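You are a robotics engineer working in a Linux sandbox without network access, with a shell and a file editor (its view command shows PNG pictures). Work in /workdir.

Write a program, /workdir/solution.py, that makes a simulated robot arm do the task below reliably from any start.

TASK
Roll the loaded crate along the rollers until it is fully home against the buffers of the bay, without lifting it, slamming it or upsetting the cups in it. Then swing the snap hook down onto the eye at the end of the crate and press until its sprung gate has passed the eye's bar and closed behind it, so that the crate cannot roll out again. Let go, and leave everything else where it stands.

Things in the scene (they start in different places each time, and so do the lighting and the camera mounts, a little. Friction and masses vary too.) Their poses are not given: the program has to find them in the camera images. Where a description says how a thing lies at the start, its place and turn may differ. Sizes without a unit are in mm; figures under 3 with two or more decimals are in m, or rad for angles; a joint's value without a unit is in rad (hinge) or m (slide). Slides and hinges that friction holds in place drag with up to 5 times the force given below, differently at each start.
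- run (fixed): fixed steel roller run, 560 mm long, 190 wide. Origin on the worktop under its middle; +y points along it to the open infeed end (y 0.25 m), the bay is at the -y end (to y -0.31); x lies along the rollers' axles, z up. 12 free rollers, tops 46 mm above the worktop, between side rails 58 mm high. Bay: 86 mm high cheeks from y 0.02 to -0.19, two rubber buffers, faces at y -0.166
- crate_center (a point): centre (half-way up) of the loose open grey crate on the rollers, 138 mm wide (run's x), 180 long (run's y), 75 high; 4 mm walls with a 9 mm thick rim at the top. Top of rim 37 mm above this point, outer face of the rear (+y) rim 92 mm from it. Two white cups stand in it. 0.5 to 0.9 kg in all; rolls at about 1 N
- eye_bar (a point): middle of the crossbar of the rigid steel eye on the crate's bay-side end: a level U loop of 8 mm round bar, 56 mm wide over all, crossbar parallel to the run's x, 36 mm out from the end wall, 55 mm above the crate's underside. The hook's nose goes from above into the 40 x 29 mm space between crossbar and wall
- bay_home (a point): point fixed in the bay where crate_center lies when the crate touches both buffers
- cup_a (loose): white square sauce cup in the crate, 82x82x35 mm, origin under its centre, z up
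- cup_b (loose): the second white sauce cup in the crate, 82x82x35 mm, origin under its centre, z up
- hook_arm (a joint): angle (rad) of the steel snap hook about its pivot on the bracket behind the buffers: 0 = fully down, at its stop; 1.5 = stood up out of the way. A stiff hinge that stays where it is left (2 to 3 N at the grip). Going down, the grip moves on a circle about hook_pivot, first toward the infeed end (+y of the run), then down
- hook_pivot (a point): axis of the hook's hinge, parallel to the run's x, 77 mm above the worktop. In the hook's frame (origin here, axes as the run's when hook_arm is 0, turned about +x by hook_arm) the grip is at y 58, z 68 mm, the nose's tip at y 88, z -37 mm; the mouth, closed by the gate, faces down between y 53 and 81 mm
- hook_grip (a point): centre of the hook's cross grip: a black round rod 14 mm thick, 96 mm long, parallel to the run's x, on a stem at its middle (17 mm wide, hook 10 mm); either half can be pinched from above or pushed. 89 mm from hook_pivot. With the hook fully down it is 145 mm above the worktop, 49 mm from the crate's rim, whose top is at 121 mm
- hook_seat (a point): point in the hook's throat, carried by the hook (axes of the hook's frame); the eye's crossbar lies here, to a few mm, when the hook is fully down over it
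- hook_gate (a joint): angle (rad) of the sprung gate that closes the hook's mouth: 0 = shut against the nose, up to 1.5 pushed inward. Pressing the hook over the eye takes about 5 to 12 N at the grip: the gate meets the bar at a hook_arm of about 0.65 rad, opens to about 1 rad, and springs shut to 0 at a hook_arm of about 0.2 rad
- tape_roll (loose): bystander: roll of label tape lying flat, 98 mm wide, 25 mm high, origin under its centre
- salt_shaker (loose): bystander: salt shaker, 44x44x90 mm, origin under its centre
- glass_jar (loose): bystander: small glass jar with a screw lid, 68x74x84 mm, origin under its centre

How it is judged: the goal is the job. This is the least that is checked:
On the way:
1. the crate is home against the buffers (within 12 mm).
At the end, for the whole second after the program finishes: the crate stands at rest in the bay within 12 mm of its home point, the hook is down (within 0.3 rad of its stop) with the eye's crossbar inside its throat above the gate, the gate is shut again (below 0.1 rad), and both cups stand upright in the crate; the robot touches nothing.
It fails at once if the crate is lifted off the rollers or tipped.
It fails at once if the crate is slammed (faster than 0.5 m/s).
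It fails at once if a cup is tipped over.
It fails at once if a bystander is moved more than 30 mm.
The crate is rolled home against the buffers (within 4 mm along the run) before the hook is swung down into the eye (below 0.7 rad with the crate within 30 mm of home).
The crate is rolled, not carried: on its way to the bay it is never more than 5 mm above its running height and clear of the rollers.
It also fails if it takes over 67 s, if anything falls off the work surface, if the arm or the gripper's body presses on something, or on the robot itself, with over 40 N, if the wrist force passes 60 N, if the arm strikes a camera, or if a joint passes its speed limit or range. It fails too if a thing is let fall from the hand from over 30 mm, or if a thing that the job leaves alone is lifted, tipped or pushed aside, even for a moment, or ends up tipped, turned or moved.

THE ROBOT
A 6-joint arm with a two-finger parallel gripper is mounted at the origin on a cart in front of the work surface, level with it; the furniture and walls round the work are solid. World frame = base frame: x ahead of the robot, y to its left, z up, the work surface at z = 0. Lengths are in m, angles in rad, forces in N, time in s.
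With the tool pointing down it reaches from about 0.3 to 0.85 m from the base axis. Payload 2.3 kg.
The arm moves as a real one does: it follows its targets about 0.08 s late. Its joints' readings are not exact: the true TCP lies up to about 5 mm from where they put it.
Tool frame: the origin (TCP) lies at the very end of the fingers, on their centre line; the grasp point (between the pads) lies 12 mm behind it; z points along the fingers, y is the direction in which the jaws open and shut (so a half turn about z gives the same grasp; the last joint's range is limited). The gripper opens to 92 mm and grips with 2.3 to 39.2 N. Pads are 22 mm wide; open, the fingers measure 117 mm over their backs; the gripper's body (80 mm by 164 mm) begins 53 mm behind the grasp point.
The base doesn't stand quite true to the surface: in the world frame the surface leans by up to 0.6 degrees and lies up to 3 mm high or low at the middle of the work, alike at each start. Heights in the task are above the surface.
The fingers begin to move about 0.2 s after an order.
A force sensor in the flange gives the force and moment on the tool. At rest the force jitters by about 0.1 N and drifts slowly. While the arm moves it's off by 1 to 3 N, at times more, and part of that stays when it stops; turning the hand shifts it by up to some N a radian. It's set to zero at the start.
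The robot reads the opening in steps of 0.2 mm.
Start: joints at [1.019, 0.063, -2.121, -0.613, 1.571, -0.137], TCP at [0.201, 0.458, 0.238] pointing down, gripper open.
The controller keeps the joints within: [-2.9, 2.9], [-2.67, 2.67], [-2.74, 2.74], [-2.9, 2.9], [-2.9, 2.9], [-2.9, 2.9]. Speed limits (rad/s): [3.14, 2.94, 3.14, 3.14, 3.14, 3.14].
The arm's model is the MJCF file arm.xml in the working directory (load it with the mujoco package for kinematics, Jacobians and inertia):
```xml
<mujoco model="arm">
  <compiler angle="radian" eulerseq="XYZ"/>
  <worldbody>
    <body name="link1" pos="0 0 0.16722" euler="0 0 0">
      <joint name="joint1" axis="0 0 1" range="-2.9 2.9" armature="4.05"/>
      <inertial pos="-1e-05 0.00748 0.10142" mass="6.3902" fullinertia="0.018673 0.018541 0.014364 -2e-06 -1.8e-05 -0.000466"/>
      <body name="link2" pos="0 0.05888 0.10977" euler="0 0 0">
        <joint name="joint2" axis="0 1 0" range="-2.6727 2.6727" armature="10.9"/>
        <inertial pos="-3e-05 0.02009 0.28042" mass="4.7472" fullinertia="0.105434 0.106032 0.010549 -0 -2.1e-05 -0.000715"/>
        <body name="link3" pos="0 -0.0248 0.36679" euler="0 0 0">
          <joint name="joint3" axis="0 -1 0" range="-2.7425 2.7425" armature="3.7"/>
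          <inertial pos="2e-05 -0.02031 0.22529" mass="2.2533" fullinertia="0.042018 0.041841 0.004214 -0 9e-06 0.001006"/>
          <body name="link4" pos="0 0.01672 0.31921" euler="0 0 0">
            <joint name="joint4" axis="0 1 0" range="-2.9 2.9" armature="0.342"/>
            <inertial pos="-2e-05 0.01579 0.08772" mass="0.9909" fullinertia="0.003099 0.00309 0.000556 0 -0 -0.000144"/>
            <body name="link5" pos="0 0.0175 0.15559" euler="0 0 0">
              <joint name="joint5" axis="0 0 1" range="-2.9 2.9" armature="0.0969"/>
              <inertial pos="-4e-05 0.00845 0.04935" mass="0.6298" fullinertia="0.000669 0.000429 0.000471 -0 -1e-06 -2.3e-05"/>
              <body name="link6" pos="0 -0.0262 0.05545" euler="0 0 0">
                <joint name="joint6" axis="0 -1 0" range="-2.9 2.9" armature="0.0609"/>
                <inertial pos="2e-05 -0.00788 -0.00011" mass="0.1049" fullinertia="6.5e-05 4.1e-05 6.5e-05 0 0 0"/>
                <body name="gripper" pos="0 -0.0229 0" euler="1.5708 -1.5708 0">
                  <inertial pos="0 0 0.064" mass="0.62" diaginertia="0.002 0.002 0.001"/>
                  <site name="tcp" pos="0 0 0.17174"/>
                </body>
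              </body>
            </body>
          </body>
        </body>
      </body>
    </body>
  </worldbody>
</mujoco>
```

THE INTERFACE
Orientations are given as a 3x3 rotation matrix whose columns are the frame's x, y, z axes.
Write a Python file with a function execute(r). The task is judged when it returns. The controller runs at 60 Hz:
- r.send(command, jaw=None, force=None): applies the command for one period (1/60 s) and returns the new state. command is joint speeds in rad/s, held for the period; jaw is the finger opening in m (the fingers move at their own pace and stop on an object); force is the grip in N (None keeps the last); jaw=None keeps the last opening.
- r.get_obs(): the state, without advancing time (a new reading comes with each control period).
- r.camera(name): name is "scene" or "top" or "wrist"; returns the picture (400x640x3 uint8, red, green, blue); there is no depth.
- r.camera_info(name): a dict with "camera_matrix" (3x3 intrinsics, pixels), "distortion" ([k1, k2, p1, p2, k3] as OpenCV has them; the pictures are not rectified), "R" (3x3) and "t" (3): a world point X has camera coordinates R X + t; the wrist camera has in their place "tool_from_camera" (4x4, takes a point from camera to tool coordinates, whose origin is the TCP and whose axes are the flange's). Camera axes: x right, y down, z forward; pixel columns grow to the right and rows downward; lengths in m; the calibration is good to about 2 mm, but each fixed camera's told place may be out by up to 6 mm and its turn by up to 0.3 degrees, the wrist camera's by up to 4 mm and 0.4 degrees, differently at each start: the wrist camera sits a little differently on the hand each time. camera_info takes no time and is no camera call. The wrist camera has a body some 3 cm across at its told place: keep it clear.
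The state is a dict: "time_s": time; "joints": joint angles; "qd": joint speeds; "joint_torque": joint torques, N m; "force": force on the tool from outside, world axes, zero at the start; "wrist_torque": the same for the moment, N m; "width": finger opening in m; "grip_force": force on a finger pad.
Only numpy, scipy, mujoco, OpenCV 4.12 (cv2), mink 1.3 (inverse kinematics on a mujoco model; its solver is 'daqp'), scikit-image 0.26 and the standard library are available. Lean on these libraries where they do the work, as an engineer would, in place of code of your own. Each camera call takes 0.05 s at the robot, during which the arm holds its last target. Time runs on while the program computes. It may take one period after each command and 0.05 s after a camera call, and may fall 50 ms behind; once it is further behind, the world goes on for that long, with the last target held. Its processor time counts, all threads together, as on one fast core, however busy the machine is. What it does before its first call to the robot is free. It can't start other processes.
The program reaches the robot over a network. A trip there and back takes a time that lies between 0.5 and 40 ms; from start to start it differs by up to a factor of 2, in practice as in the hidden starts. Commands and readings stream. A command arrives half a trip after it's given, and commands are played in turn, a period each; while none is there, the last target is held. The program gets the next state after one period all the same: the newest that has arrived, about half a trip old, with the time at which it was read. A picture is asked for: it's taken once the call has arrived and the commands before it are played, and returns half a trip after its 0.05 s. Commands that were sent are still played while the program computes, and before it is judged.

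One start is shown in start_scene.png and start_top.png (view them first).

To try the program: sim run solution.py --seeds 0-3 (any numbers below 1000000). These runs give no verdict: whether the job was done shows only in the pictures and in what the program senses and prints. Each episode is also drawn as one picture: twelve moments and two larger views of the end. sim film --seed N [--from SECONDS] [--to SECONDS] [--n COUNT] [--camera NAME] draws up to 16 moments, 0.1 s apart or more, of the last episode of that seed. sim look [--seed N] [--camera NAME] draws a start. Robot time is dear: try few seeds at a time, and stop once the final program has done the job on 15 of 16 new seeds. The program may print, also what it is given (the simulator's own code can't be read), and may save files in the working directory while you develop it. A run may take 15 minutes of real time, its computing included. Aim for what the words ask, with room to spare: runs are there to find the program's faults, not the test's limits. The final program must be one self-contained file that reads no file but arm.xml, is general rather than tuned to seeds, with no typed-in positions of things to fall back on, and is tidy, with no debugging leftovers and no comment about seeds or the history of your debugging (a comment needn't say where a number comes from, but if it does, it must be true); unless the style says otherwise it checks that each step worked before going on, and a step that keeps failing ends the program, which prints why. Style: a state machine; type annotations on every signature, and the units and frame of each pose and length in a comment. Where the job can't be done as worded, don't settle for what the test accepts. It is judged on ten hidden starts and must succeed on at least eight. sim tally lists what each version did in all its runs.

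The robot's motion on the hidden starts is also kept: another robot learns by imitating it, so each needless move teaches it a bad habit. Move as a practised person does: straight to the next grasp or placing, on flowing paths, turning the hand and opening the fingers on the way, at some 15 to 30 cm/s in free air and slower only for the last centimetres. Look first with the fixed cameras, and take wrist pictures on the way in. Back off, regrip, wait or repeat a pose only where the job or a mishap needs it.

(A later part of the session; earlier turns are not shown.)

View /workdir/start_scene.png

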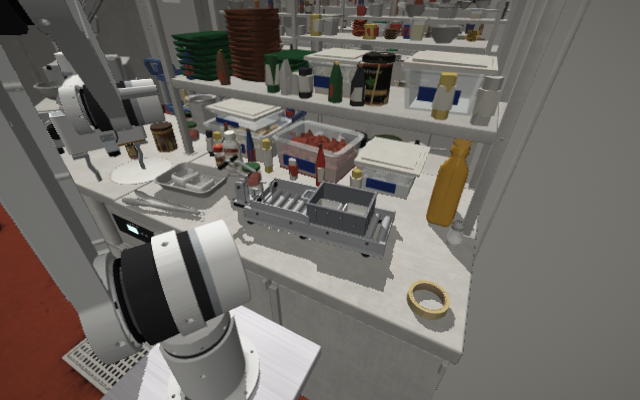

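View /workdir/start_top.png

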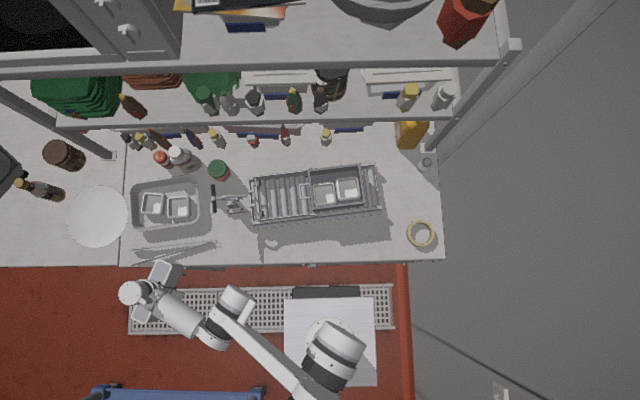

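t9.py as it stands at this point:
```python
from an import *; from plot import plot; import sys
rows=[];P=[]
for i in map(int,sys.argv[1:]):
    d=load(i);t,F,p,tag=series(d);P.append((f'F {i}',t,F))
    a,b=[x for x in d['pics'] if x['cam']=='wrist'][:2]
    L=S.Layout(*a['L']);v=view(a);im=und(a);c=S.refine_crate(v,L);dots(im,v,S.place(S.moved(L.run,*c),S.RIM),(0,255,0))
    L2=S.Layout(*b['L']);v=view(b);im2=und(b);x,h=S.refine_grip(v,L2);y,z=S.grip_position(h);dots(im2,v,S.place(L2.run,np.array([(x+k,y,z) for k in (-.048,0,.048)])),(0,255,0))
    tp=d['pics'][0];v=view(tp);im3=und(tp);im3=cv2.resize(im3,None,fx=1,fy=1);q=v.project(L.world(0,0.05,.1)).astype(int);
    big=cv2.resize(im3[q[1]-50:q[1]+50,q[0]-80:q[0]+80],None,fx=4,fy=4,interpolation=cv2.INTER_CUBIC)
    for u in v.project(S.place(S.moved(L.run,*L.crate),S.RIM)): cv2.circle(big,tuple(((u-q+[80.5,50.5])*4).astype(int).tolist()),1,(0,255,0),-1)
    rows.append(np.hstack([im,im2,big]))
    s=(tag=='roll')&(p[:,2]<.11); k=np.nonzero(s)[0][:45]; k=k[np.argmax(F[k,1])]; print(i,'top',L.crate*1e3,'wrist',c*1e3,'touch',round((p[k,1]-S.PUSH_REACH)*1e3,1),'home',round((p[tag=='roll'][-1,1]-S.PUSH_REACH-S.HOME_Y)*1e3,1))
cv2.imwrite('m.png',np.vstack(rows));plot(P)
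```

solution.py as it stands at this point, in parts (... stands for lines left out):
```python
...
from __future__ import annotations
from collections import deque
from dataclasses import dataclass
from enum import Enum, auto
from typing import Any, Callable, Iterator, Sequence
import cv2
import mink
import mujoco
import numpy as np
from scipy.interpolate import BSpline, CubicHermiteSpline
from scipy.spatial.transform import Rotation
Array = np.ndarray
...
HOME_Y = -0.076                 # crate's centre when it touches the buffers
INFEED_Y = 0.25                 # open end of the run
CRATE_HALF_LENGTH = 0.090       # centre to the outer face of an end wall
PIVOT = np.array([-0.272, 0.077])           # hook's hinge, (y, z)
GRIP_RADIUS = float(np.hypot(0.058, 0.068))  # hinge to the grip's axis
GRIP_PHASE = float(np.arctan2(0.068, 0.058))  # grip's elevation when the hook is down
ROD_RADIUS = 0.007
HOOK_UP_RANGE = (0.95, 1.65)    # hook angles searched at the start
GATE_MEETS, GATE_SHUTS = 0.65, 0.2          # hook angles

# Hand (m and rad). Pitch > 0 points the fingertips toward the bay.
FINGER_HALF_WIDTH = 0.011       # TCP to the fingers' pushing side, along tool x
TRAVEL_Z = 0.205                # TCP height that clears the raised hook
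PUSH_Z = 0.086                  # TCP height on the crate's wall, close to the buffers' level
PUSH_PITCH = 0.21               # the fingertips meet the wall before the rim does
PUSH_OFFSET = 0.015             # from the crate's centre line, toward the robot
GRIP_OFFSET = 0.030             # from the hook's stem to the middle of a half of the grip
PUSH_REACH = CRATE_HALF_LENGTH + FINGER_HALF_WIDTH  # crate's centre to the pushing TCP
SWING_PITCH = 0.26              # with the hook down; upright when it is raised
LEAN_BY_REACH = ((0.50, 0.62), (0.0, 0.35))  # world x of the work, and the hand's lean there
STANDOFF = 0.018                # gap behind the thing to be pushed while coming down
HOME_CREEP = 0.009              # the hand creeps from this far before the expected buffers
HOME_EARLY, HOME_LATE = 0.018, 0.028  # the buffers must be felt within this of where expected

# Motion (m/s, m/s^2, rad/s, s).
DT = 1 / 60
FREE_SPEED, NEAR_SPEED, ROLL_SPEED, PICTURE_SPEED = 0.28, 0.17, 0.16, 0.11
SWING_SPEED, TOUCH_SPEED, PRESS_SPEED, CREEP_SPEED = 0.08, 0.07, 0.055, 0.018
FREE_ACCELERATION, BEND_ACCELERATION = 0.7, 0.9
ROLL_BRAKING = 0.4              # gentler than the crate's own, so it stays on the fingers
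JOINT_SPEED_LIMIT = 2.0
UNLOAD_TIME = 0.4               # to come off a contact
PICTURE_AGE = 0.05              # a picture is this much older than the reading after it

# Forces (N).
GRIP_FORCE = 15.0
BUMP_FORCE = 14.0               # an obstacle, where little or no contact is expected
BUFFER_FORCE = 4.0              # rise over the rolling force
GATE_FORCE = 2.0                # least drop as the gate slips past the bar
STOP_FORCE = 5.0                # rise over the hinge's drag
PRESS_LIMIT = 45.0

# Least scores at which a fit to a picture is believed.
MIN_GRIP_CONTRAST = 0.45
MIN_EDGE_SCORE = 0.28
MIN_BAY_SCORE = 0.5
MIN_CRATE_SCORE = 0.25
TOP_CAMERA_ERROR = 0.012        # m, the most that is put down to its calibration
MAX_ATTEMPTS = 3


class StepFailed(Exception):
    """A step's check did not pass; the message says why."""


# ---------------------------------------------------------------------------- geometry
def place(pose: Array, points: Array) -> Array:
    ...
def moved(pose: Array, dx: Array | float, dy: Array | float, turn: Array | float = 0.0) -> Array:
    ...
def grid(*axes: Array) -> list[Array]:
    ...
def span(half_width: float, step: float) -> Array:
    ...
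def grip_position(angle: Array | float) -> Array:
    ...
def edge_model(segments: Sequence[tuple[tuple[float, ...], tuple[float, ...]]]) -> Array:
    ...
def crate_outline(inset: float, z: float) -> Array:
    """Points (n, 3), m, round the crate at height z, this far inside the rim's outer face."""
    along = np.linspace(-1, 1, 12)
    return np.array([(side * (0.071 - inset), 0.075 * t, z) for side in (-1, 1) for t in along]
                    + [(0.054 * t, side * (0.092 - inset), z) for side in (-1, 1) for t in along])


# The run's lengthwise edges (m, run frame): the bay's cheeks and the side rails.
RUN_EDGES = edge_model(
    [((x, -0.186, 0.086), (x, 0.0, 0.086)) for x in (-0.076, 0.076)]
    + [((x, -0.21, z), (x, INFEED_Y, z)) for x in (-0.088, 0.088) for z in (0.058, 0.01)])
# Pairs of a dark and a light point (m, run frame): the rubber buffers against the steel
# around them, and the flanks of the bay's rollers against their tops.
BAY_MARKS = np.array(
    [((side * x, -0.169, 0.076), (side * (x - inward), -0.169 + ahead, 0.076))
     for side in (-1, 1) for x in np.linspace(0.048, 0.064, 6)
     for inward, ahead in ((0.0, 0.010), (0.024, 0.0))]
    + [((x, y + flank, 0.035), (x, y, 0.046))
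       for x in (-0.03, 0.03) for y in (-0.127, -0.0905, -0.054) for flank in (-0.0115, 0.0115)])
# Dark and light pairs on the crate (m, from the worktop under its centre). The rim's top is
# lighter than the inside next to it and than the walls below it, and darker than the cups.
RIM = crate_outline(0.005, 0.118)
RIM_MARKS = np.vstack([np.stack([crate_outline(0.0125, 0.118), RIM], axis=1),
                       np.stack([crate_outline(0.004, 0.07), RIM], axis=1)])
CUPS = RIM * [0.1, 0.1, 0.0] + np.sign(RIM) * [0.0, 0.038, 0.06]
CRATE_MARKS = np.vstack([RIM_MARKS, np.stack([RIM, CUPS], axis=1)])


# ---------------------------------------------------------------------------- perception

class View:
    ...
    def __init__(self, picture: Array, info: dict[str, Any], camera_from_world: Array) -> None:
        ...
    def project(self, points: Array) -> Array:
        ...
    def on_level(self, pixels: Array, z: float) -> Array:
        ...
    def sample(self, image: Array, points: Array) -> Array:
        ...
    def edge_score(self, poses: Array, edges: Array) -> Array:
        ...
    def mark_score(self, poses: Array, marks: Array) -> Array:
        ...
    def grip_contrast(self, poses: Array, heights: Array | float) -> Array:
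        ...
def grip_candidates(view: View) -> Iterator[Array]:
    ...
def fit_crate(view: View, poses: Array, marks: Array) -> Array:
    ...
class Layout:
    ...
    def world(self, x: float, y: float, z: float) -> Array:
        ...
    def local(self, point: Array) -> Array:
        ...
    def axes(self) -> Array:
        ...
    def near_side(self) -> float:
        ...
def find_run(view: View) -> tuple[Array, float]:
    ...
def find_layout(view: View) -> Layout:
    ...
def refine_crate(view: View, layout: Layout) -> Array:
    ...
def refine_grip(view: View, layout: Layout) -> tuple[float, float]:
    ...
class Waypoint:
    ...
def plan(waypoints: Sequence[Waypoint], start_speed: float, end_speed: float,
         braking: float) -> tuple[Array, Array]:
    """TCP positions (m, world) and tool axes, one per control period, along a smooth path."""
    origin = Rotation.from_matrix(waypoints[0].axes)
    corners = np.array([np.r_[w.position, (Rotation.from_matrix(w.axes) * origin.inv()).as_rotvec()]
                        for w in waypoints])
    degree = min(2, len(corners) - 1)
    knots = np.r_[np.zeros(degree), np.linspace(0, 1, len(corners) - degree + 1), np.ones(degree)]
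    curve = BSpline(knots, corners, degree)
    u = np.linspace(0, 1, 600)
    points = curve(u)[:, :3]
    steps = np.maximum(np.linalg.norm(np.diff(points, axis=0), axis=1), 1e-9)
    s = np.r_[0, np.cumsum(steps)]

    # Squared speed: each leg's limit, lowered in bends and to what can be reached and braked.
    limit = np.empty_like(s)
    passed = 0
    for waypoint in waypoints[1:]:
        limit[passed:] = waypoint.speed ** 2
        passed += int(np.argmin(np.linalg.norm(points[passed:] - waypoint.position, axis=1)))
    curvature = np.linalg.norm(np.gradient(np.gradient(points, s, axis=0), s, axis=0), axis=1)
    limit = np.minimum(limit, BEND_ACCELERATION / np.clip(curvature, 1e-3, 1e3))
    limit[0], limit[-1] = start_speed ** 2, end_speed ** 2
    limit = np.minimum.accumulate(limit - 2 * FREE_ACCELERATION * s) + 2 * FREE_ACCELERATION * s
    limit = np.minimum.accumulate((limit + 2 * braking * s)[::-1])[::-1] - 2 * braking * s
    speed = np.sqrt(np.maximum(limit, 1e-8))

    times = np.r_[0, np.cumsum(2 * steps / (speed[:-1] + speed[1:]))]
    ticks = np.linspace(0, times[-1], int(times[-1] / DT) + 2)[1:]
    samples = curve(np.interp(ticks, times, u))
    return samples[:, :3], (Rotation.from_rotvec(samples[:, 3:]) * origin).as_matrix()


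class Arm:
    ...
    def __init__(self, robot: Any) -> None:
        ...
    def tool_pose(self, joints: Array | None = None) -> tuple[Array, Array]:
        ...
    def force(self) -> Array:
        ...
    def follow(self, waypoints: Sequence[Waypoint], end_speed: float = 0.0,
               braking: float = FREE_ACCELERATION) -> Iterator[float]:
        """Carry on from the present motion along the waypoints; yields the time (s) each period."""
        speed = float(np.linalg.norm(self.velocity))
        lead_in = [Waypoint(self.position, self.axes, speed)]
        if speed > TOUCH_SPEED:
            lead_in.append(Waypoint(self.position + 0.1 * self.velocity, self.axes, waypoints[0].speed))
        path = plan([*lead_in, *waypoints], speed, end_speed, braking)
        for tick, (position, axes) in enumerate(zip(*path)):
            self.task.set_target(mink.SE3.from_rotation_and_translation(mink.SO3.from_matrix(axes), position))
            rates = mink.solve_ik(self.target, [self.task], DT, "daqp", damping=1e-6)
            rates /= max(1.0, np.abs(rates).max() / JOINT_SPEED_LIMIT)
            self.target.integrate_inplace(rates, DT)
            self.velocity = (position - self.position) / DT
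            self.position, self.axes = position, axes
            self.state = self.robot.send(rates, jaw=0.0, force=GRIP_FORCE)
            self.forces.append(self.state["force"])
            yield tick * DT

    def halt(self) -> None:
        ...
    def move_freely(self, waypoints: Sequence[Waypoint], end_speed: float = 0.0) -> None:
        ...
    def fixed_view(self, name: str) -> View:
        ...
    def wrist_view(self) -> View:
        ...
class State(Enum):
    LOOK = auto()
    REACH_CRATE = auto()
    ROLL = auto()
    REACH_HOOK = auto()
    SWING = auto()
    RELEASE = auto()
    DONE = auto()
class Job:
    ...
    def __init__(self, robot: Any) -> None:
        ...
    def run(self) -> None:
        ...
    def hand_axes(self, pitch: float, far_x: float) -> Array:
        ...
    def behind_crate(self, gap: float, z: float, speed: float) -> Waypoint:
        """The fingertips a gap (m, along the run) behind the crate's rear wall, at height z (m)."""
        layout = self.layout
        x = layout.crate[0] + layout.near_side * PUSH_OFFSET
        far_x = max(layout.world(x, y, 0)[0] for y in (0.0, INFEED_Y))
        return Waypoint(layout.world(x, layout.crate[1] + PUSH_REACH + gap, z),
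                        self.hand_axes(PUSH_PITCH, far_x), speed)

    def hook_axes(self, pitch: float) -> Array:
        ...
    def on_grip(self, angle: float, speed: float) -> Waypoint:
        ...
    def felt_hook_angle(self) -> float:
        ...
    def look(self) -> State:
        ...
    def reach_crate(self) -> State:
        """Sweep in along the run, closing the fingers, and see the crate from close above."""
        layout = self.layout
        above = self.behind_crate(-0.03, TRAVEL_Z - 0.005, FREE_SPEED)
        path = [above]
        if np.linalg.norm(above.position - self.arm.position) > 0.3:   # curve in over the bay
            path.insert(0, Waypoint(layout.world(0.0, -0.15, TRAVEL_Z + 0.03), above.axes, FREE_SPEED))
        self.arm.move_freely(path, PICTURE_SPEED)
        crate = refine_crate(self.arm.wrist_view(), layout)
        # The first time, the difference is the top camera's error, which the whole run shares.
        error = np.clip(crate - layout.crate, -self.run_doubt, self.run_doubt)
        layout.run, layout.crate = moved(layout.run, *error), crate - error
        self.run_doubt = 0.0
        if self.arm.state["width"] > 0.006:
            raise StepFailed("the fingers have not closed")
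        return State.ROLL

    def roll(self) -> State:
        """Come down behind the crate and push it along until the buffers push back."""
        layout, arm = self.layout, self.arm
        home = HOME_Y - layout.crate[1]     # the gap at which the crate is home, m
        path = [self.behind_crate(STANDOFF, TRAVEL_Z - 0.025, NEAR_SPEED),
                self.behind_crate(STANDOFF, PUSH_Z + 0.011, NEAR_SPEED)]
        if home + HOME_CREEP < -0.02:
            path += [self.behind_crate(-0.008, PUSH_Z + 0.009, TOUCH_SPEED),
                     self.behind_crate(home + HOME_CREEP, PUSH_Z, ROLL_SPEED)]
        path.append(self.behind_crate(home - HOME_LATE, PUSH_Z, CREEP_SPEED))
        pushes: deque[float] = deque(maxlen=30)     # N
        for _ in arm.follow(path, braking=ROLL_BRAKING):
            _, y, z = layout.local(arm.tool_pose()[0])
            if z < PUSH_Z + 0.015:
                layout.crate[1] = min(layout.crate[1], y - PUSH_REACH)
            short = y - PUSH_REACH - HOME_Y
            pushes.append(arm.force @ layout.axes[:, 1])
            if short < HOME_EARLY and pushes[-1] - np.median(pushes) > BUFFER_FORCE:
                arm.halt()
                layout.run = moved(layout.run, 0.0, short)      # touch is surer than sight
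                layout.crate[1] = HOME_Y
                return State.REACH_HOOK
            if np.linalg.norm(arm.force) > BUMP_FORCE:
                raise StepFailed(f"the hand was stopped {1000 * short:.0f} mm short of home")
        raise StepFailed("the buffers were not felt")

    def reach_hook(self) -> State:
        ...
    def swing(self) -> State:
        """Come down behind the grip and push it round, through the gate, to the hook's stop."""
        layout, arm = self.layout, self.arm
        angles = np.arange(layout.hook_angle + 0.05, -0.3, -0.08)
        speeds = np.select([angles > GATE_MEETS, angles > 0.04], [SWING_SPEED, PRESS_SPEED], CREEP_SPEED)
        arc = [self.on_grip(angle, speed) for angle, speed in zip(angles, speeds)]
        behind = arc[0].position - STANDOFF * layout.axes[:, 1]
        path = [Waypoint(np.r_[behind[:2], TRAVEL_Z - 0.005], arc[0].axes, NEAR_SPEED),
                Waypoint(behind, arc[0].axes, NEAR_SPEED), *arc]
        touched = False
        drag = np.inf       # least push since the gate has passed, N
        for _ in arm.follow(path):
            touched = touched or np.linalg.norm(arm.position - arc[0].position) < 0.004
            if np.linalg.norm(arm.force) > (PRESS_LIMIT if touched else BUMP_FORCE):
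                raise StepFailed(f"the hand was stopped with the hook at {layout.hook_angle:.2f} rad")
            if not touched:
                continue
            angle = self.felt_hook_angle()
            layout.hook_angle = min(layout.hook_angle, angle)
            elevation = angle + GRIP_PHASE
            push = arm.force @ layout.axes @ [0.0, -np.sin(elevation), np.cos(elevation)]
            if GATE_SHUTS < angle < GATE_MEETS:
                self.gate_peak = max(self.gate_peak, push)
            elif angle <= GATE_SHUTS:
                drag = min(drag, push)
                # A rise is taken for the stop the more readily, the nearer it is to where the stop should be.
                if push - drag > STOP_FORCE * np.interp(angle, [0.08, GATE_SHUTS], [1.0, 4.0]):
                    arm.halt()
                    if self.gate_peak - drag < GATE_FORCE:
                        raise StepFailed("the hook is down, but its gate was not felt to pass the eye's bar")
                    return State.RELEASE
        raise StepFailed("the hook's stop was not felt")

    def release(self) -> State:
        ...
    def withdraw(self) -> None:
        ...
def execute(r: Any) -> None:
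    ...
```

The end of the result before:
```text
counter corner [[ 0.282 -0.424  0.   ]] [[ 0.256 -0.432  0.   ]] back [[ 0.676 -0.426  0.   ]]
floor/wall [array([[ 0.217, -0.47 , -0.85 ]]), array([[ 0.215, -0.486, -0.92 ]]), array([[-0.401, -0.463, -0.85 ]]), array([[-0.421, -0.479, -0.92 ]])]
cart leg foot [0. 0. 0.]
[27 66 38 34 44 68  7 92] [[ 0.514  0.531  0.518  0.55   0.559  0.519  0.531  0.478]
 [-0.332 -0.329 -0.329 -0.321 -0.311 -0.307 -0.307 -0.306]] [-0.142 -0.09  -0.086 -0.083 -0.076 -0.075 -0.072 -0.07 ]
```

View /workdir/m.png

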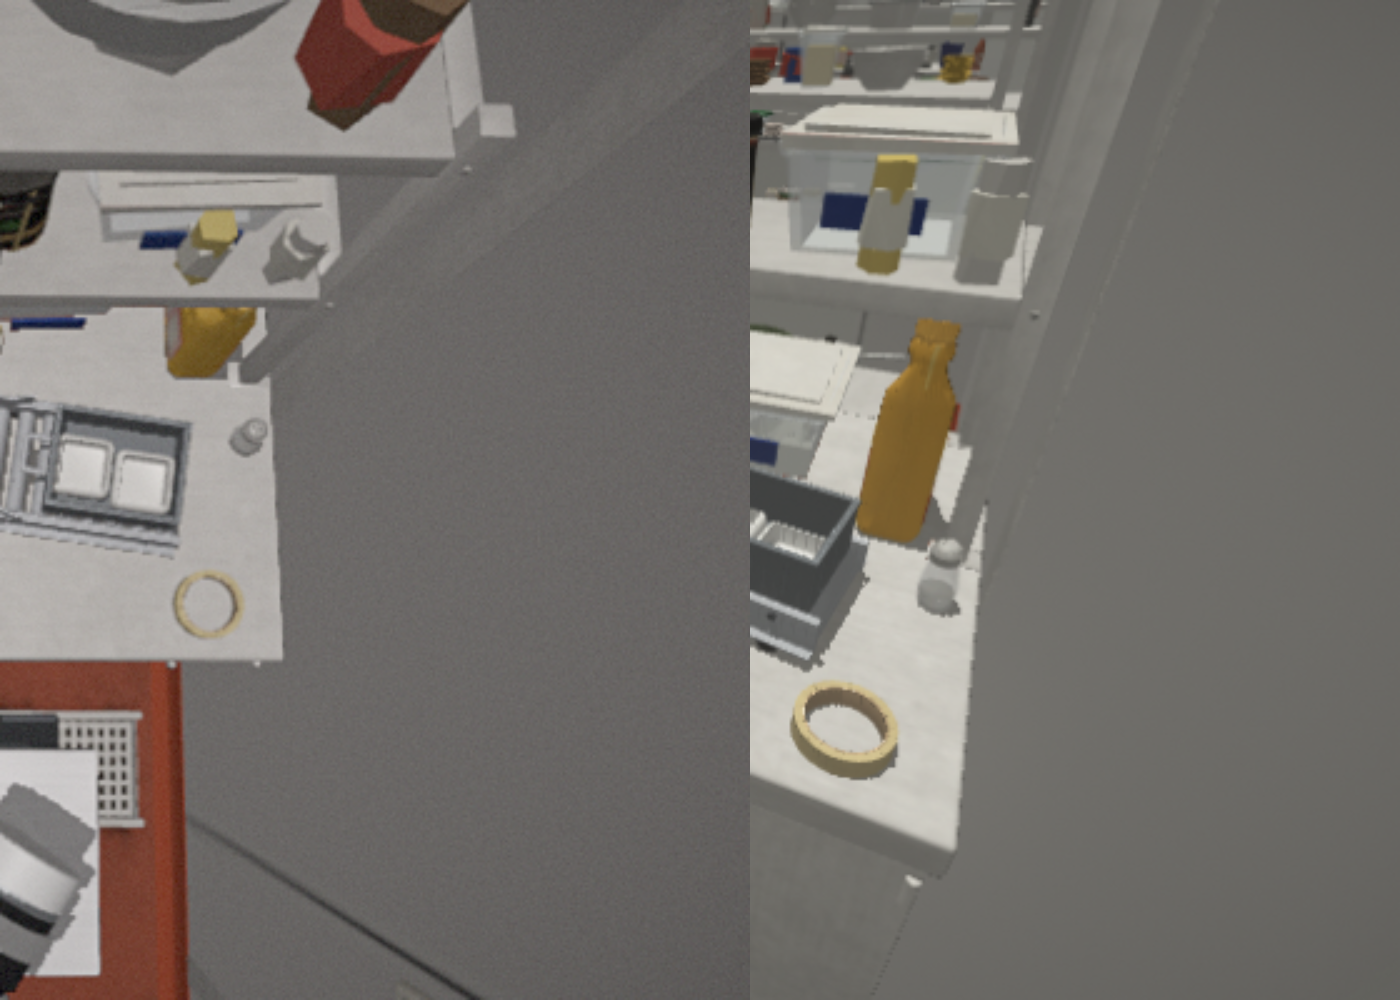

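```bash
cd /workdir; python - <<'E'
s=open('solution.py').read()
def rep(a,b):
    global s
    assert s.count(a)==1,a
    s=s.replace(a,b)
rep('''PUSH_PITCH = 0.21               # the fingertips meet the wall before the rim does
''','''HOME_PITCH = 0.21               # at the buffers: the fingertips bear on the wall, not the rim
INFEED_PITCH = 0.08             # at the open end: upright enough to keep the wrist over the run
''')
rep('''        far_x = max(layout.world(x, y, 0)[0] for y in (0.0, INFEED_Y))
        return Waypoint(layout.world(x, layout.crate[1] + PUSH_REACH + gap, z),
                        self.hand_axes(PUSH_PITCH, far_x), speed)''','''        y = layout.crate[1] + PUSH_REACH + gap
        pitch = np.interp(y, [HOME_Y + PUSH_REACH + STANDOFF, INFEED_Y], [HOME_PITCH, INFEED_PITCH])
        far_x = max(layout.world(x, end, 0)[0] for end in (0.0, INFEED_Y))
        return Waypoint(layout.world(x, y, z), self.hand_axes(pitch, far_x), speed)''')
rep('behind_crate(-0.03, TRAVEL_Z','behind_crate(-0.036, TRAVEL_Z')
rep('''        touched = False
''','''        lowered = False
''')
rep('touched = touched or np.linalg.norm(arm.position - arc[0].position) < 0.004','lowered = lowered or arm.position[2] < behind[2] + 0.008')
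rep('if touched else','if lowered else');rep('if not touched:','if not lowered:')
s=s.replace('GRIP_FORCE','JAW_FORCE');rep('JAW_FORCE = 15.0\n','JAW_FORCE = 15.0                # holds the fingers together\n')
rep('''TOP_CAMERA_ERROR = 0.012        # m, the most that is put down to its calibration
MAX_ATTEMPTS = 3''','''
TOP_CAMERA_ERROR = 0.012        # m, the most that is put down to its calibration
MAX_ATTEMPTS = 3                # at each step''')
rep('''np.sign(RIM) * [0.0, 0.038, 0.06]''','''np.sign(RIM) * [0.0, 0.038, 0.06]    # about the cups' middles''')
rep('''GRIP_OFFSET = 0.030             # from the hook's stem to the middle of a half of the grip
PUSH_REACH = CRATE_HALF_LENGTH + FINGER_HALF_WIDTH  # crate's centre to the pushing TCP
''','''PUSH_REACH = CRATE_HALF_LENGTH + FINGER_HALF_WIDTH  # crate's centre to the pushing TCP
GRIP_OFFSET = 0.030             # from the hook's stem to the middle of a half of the grip
''')
rep('''    ways''','''    ways''') if False else None
rep('''    """TCP positions (m, world) and tool axes, one per control period, along a smooth path."""''','''    """TCP positions (m, world) and tool axes, one per control period, along a smooth path.

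    The speeds are in m/s, the braking in m/s^2.
    """''')
open('solution.py','w').write(s)
E
python dry.py; sim run wrap.py --seeds 27,44 | tee out.txt; python t11.py $(grep -oP '^\s+id \K\d+' out.txt); python t9.py $(grep -oP '^\s+id \K\d+' out.txt)
```

View /workdir/m.png

View /workdir/p.png

```text
q1..6 vmax bodyx bodyz j4r j4z tcp(3) bodyy- bodyy+ bodyx@bottle
[-0.774 -0.248 -2.571 -1.473  1.437 -2.376  0.009  0.293  0.126  0.175  0.273  0.202 -0.332  0.086 -0.388 -0.295  0.   ]
[ 1.018  0.748 -1.551 -0.535  1.836 -0.138  1.042  0.66   0.303  0.48   0.459  0.586  0.475  0.238  0.435  0.527  0.633]
[10.85  11.775 12.683]
seed 27: ran (14.45 s, 0.16 s of it while the program computed)
  peaks (forces smoothed over 0.04 s; joint_speed as a share of its limit): {'wrist_N': 11.97, 'joint_speed': 0.27}
  printed:
    Done: the crate is home and the hook is down, its gate past the eye's bar.
    reach_crate 3.48 shift [-1. -1.] hook 1.35 | roll 6.67 shift [-0.  -0.7] hook 1.35 | reach_hook 8.93 shift [-1.5  0. ] hook 1.34 | swing 12.16 shift [0. 0.] hook 0.04 | gate peak 14.6
    id 3527
seed 44: ran (14.62 s, 0.12 s of it while the program computed)
  peaks (forces smoothed over 0.04 s; joint_speed as a share of its limit): {'wrist_N': 18.06, 'joint_speed': 0.3}
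  printed:
    Done: the crate is home and the hook is down, its gate past the eye's bar.
    reach_crate 3.37 shift [5. 5.] hook 1.34 | roll 6.9 shift [-0. -5.] hook 1.34 | reach_hook 9.15 shift [0. 0.] hook 1.36 | swing 12.33 shift [0. 0.] hook 0.03 | gate peak 17.7
    id 8878
seed 27 drawn, picture: /workdir/pics/film_18_27.png
seed 44 drawn, picture: /workdir/pics/film_18_44.png
2 run
3527 grip 1.95 next 0.41 | crate 0.90 next 0.63 | end crate 0.5 (0.64) | leave Fz -1.5 | peak home 8.4 | lag err 7.0 | Fend 1.0
8878 grip 1.76 next 0.34 | crate 0.75 next 0.55 | end crate 1.0 (0.68) | leave Fz -2.6 | peak home 10.6 | lag err 7.1 | Fend 0.8
3527 top [  0. 130.] wrist [ -1. 129.] touch 119.7 home -1.7
8878 top [  0. 136.] wrist [  5. 141.] touch 125.5 home -0.0
```

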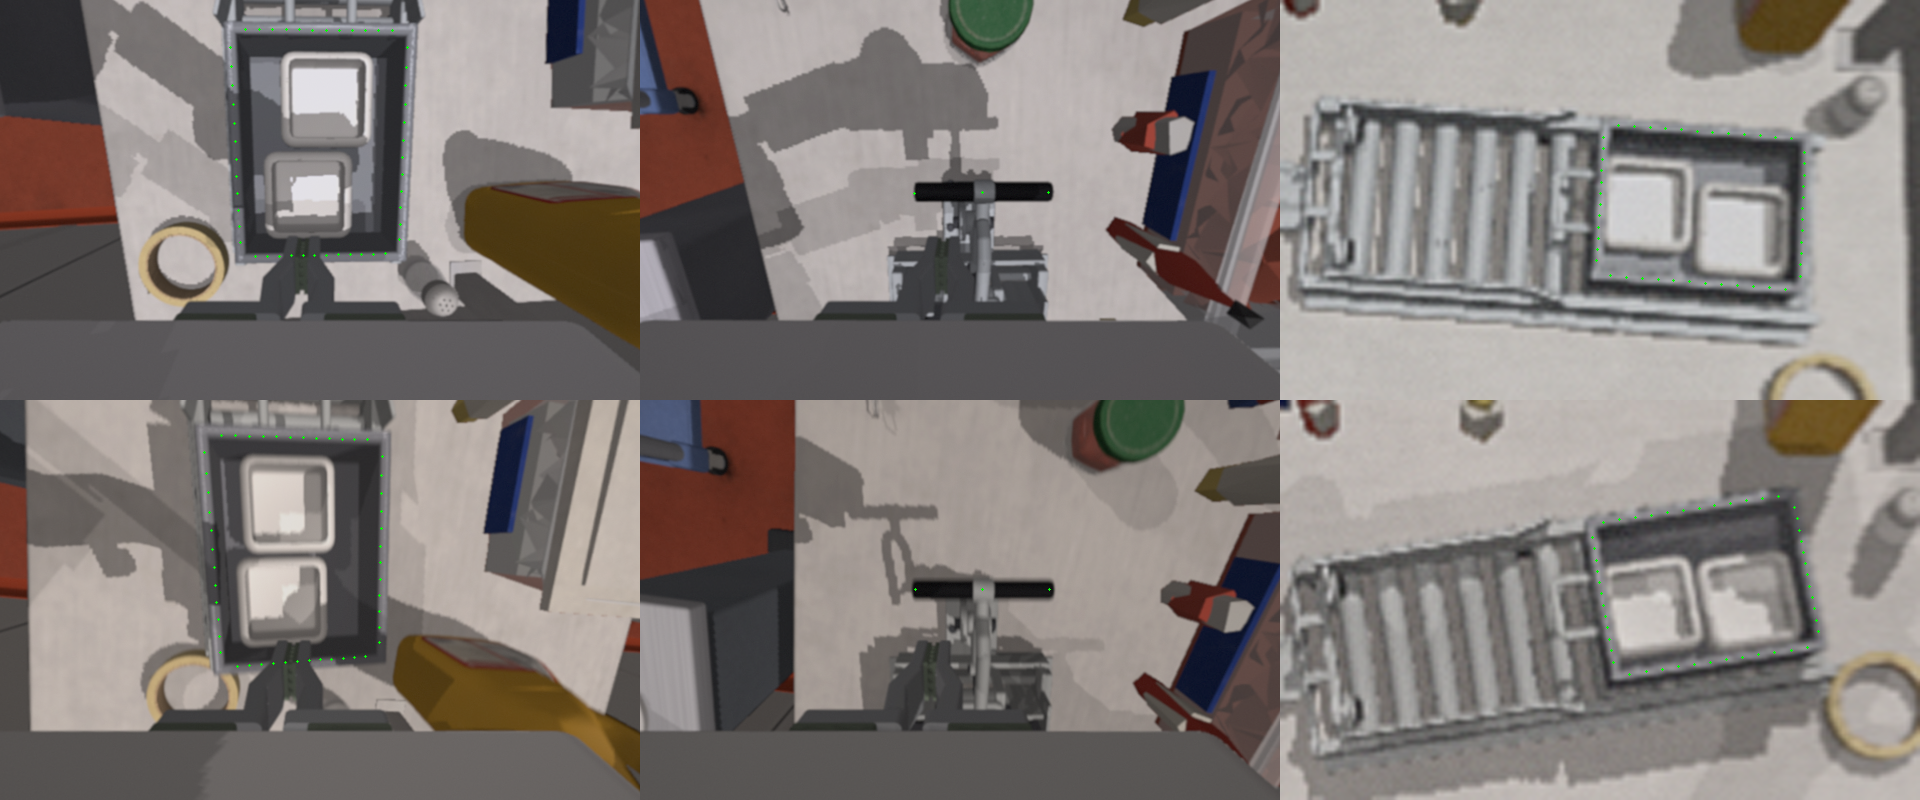

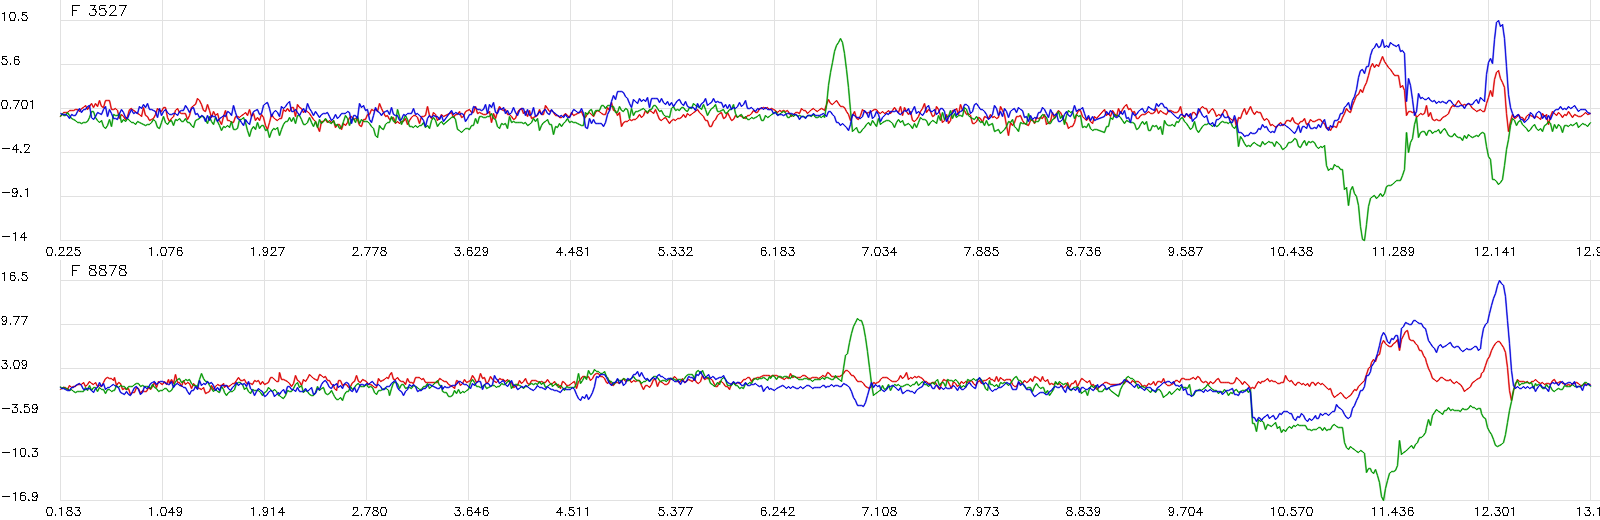

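```bash
cd /workdir; python - <<'E'
s=open('solution.py').read()
def rep(a,b):
    global s
    assert s.count(a)==1,a
    s=s.replace(a,b)
rep('home + HOME_CREEP, PUSH_Z, ROLL_SPEED','home + HOME_CREEP, PUSH_Z + 0.002, ROLL_SPEED')
rep('home - HOME_LATE, PUSH_Z, CREEP_SPEED','home - HOME_LATE, PUSH_Z - 0.005, CREEP_SPEED')
rep('''        """Come down behind the crate and push it along until the buffers push back."""''','''        """Come down behind the crate and push it along until the buffers push back.

        The push slopes a little downward, so that friction holds the crate on the rollers.
        """''')
open('solution.py','w').write(s)
E
sim run solution.py --seeds 5000-5007 | tee fin1.txt
```

```text
seed 5000: ran (13.33 s, 0.07 s of it while the program computed)
  peaks (forces smoothed over 0.04 s; joint_speed as a share of its limit): {'wrist_N': 18.85, 'joint_speed': 0.29}
  printed:
    Done: the crate is home and the hook is down, its gate past the eye's bar.
seed 5001: ran (13.31 s, 0.06 s of it while the program computed)
  peaks (forces smoothed over 0.04 s; joint_speed as a share of its limit): {'wrist_N': 15.9, 'joint_speed': 0.29}
  printed:
    Done: the crate is home and the hook is down, its gate past the eye's bar.
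seed 5002: ran (12.84 s, 0.07 s of it while the program computed)
  peaks (forces smoothed over 0.04 s; joint_speed as a share of its limit): {'wrist_N': 17.67, 'joint_speed': 0.27}
  printed:
    Done: the crate is home and the hook is down, its gate past the eye's bar.
seed 5003: ran (13.32 s, 0.08 s of it while the program computed)
  peaks (forces smoothed over 0.04 s; joint_speed as a share of its limit): {'wrist_N': 14.23, 'joint_speed': 0.28}
  printed:
    Done: the crate is home and the hook is down, its gate past the eye's bar.
seed 5004: ran (12.63 s)
  peaks (forces smoothed over 0.04 s; joint_speed as a share of its limit): {'wrist_N': 16.39, 'joint_speed': 0.3}
  printed:
    Done: the crate is home and the hook is down, its gate past the eye's bar.
seed 5005: ran (13.59 s, 0.14 s of it while the program computed)
  peaks (forces smoothed over 0.04 s; joint_speed as a share of its limit): {'wrist_N': 20.83, 'joint_speed': 0.3}
  printed:
    Done: the crate is home and the hook is down, its gate past the eye's bar.
seed 5006: ran (13.22 s, 0.08 s of it while the program computed)
  peaks (forces smoothed over 0.04 s; joint_speed as a share of its limit): {'wrist_N': 17.04, 'joint_speed': 0.29}
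  printed:
    Done: the crate is home and the hook is down, its gate past the eye's bar.
seed 5007: ran (13.5 s, 0.07 s of it while the program computed)
  peaks (forces smoothed over 0.04 s; joint_speed as a share of its limit): {'wrist_N': 17.35, 'joint_speed': 0.28}
  printed:
    Done: the crate is home and the hook is down, its gate past the eye's bar.
seed 5000 drawn, picture: /workdir/pics/film_26_5000.png
seed 5001 drawn, picture: /workdir/pics/film_26_5001.png
seed 5002 drawn, picture: /workdir/pics/film_26_5002.png
seed 5003 drawn, picture: /workdir/pics/film_26_5003.png
seed 5004 drawn, picture: /workdir/pics/film_26_5004.png
seed 5005 drawn, picture: /workdir/pics/film_26_5005.png
seed 5006 drawn, picture: /workdir/pics/film_26_5006.png
seed 5007 drawn, picture: /workdir/pics/film_26_5007.png
8 run
```

```bash
cd /workdir; sim run solution.py --seeds 5008-5015 | tee fin2.txt | grep -v drawn; sim film --seed 5000 --from 0 --to 14 --n 2 --camera scene; sim film --seed 5000 --from 0 --to 14 --n 2 --camera top; python -c "
import cv2,glob,os
for f in sorted(glob.glob('pics/*'),key=os.path.getmtime)[-3:]: print(f,cv2.imread(f).shape)"; sim tally
```

```text
seed 5008: ran (12.96 s, 0.11 s of it while the program computed)
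  peaks (forces smoothed over 0.04 s; joint_speed as a share of its limit): {'wrist_N': 17.08, 'joint_speed': 0.32}
  printed:
    Done: the crate is home and the hook is down, its gate past the eye's bar.
seed 5009: ran (12.2 s, 0.08 s of it while the program computed)
  peaks (forces smoothed over 0.04 s; joint_speed as a share of its limit): {'wrist_N': 12.42, 'joint_speed': 0.28}
  printed:
    Done: the crate is home and the hook is down, its gate past the eye's bar.
seed 5010: ran (13.72 s, 0.05 s of it while the program computed)
  peaks (forces smoothed over 0.04 s; joint_speed as a share of its limit): {'wrist_N': 18.9, 'joint_speed': 0.31}
  printed:
    Done: the crate is home and the hook is down, its gate past the eye's bar.
seed 5011: ran (12.98 s, 0.07 s of it while the program computed)
  peaks (forces smoothed over 0.04 s; joint_speed as a share of its limit): {'wrist_N': 14.46, 'joint_speed': 0.28}
  printed:
    Done: the crate is home and the hook is down, its gate past the eye's bar.
seed 5012: ran (13.08 s, 0.05 s of it while the program computed)
  peaks (forces smoothed over 0.04 s; joint_speed as a share of its limit): {'wrist_N': 15.85, 'joint_speed': 0.29}
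  printed:
    Done: the crate is home and the hook is down, its gate past the eye's bar.
seed 5013: ran (12.66 s, 0.07 s of it while the program computed)
  peaks (forces smoothed over 0.04 s; joint_speed as a share of its limit): {'wrist_N': 19.09, 'joint_speed': 0.27}
  printed:
    Done: the crate is home and the hook is down, its gate past the eye's bar.
seed 5014: ran (13.92 s, 0.08 s of it while the program computed)
  peaks (forces smoothed over 0.04 s; joint_speed as a share of its limit): {'wrist_N': 13.79, 'joint_speed': 0.28}
  printed:
    Done: the crate is home and the hook is down, its gate past the eye's bar.
seed 5015: ran (13.24 s, 0.06 s of it while the program computed)
  peaks (forces smoothed over 0.04 s; joint_speed as a share of its limit): {'wrist_N': 19.29, 'joint_speed': 0.3}
  printed:
    Done: the crate is home and the hook is down, its gate past the eye's bar.
8 run
picture: /workdir/pics/part_0_5000.png
picture: /workdir/pics/part_1_5000.png
pics/film_34_5015.png (1125, 1200, 3)
pics/part_0_5000.png (450, 1200, 3)
pics/part_1_5000.png (450, 1200, 3)
version 1, cap.py: 1 runs, on seeds 0; peak wrist force 0 N, highest fall 0 mm, largest shift of a thing to be left alone 0 mm
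version 2, survey.py: 1 runs, on seeds 0; peak wrist force 4 N, highest fall 0 mm, largest shift of a thing to be left alone 0 mm
version 3, exp.py: 1 runs, on seeds 0; peak wrist force 30 N, highest fall 0 mm, largest shift of a thing to be left alone 0 mm
version 4, timing.py: 2 runs, on seeds 1-2; peak wrist force 2 N, highest fall 0 mm, largest shift of a thing to be left alone 0 mm
version 5, wrap.py: 3 runs, on seeds 1-3; peak wrist force 19 N, highest fall 0 mm, largest shift of a thing to be left alone 0 mm
version 6, wrap.py: 9 runs, on seeds 1,11,27,35,38,44,71,111; peak wrist force 22 N, highest fall 0 mm, largest shift of a thing to be left alone 0 mm
version 7, fault.py: 1 runs, on seeds 11; peak wrist force 12 N, highest fall 0 mm, largest shift of a thing to be left alone 0 mm
version 8, solution.py as it stands: 16 runs, on seeds 5000-5015; peak wrist force 21 N, highest fall 0 mm, largest shift of a thing to be left alone 0 mm
```

```bash
cd /workdir; for s in $(seq 5000 5015); do f=$(sim film --seed $s --from 0 --to 14 --n 2 --camera scene | awk '{print $2}'); cp $f looks/end_$s.png; done; python -c "
import cv2,glob,numpy as np
A=[];B=[]
for s in range(5000,5016):
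    f=cv2.imread(glob.glob(f'pics/film_*_{s}.png')[0]); A.append(cv2.resize(f[820:980,770:1060],(480,265),interpolation=cv2.INTER_CUBIC))
    e=cv2.imread(f'looks/end_{s}.png'); B.append(cv2.resize(e[145:275,600+170:600+390],(480,284),interpolation=cv2.INTER_CUBIC))
for n,I in (('m',A),('p',B)): cv2.imwrite(n+'.png',np.vstack([np.hstack(I[i:i+4]) for i in range(0,16,4)]))"
```

View /workdir/m.png

View /workdir/p.png

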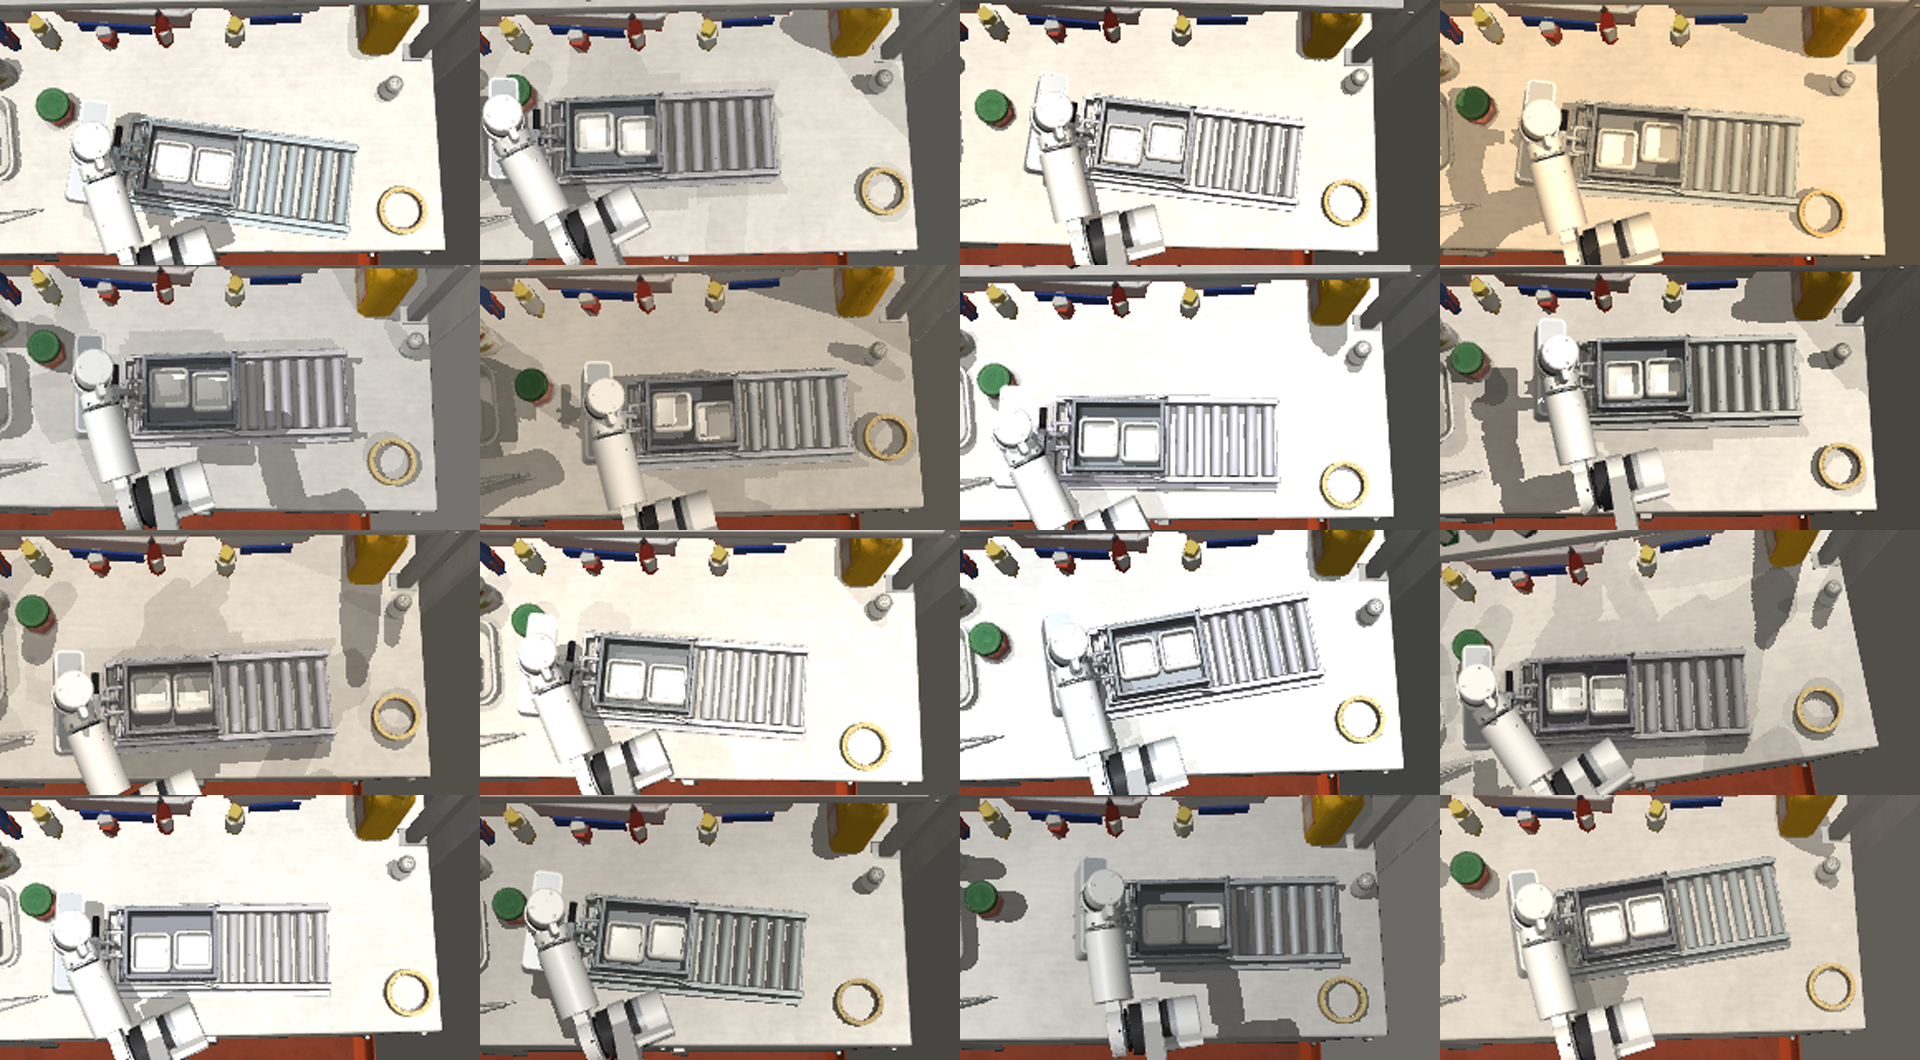

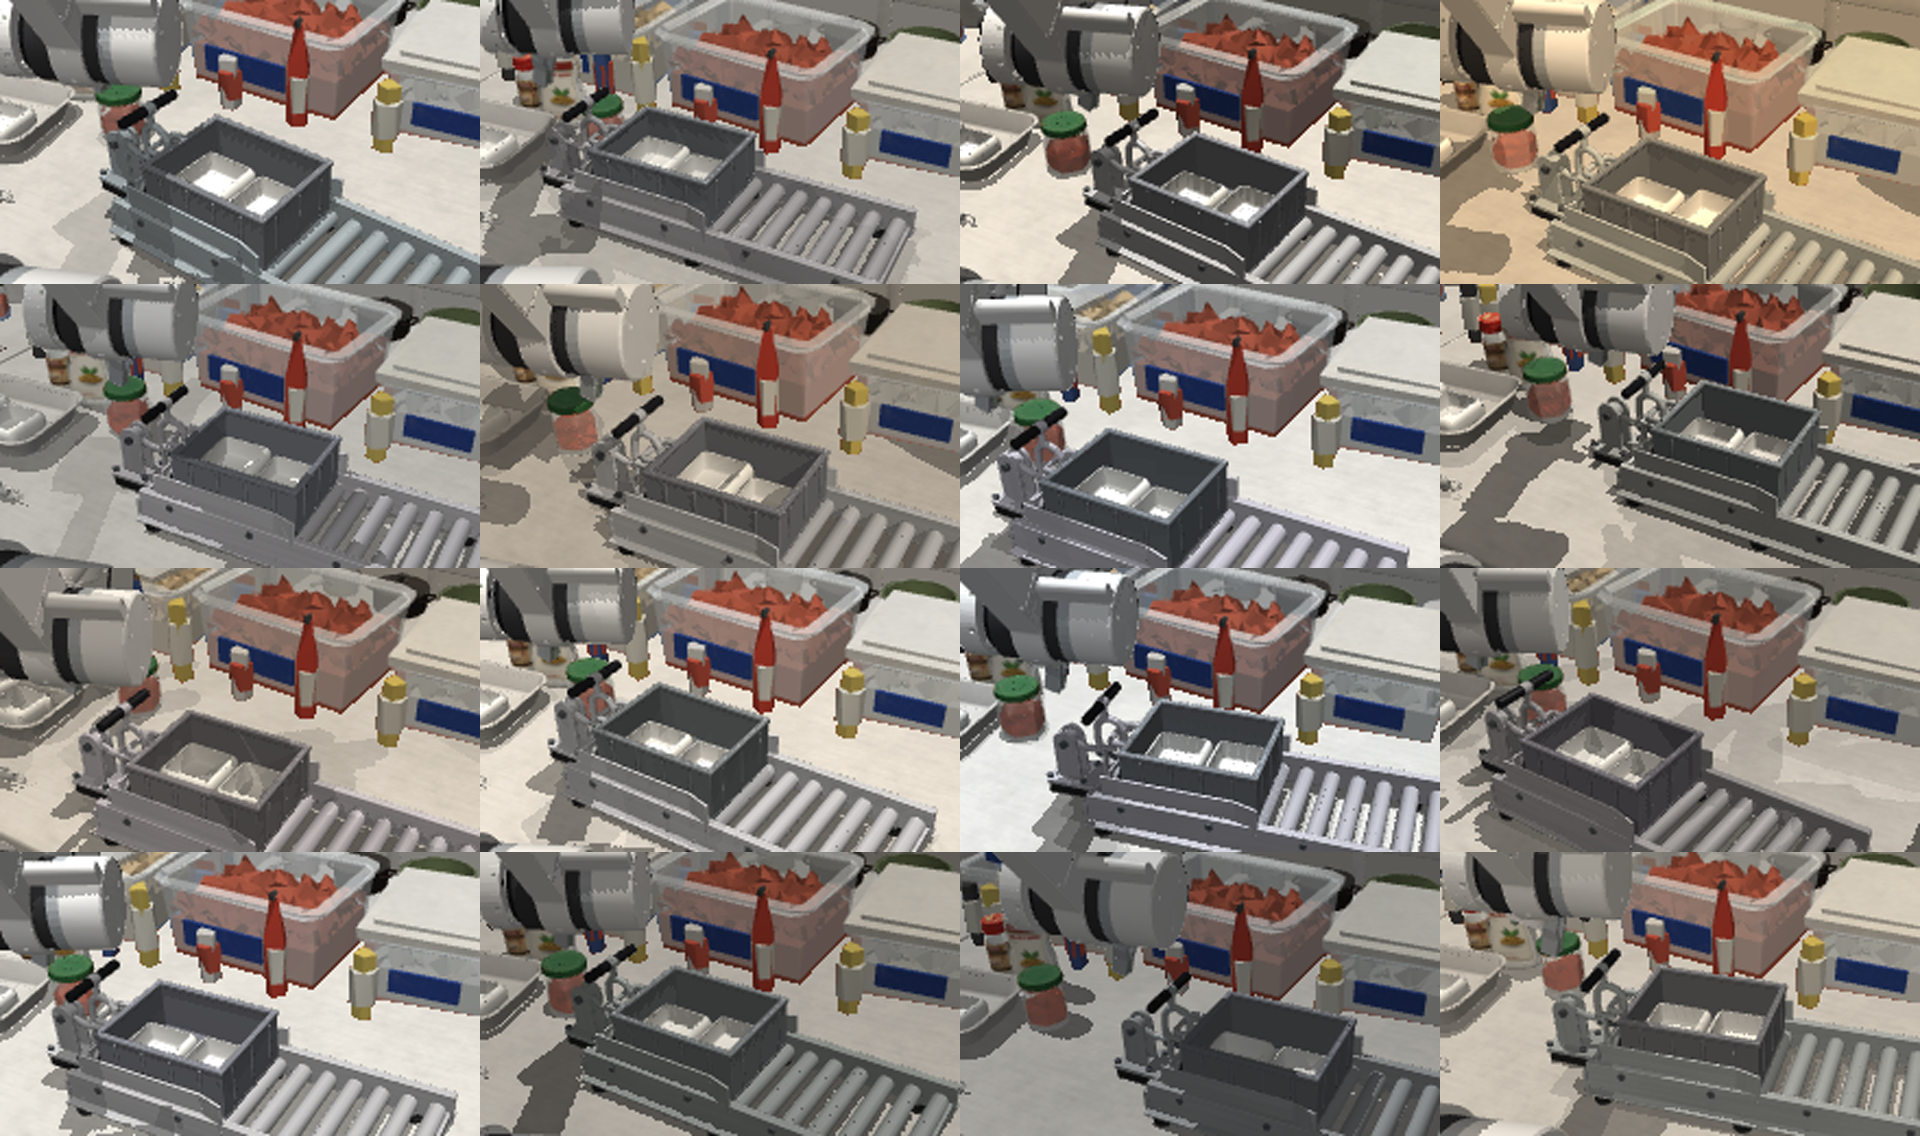

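```bash
cd /workdir; mkdir -p dev; for f in *; do case $f in solution.py|arm.xml|start_*.png|pics|dev) ;; *) mv "$f" dev/;; esac; done; ls; grep -niE 'seed|debug|pickle|open\(' solution.py; sim tally | tail -1
```

```text
arm.xml
dev
pics
solution.py
start_scene.png
start_top.png
version 8, solution.py as it stands: 16 runs, on seeds 5000-5015; peak wrist force 21 N, highest fall 0 mm, largest shift of a thing to be left alone 0 mm
```

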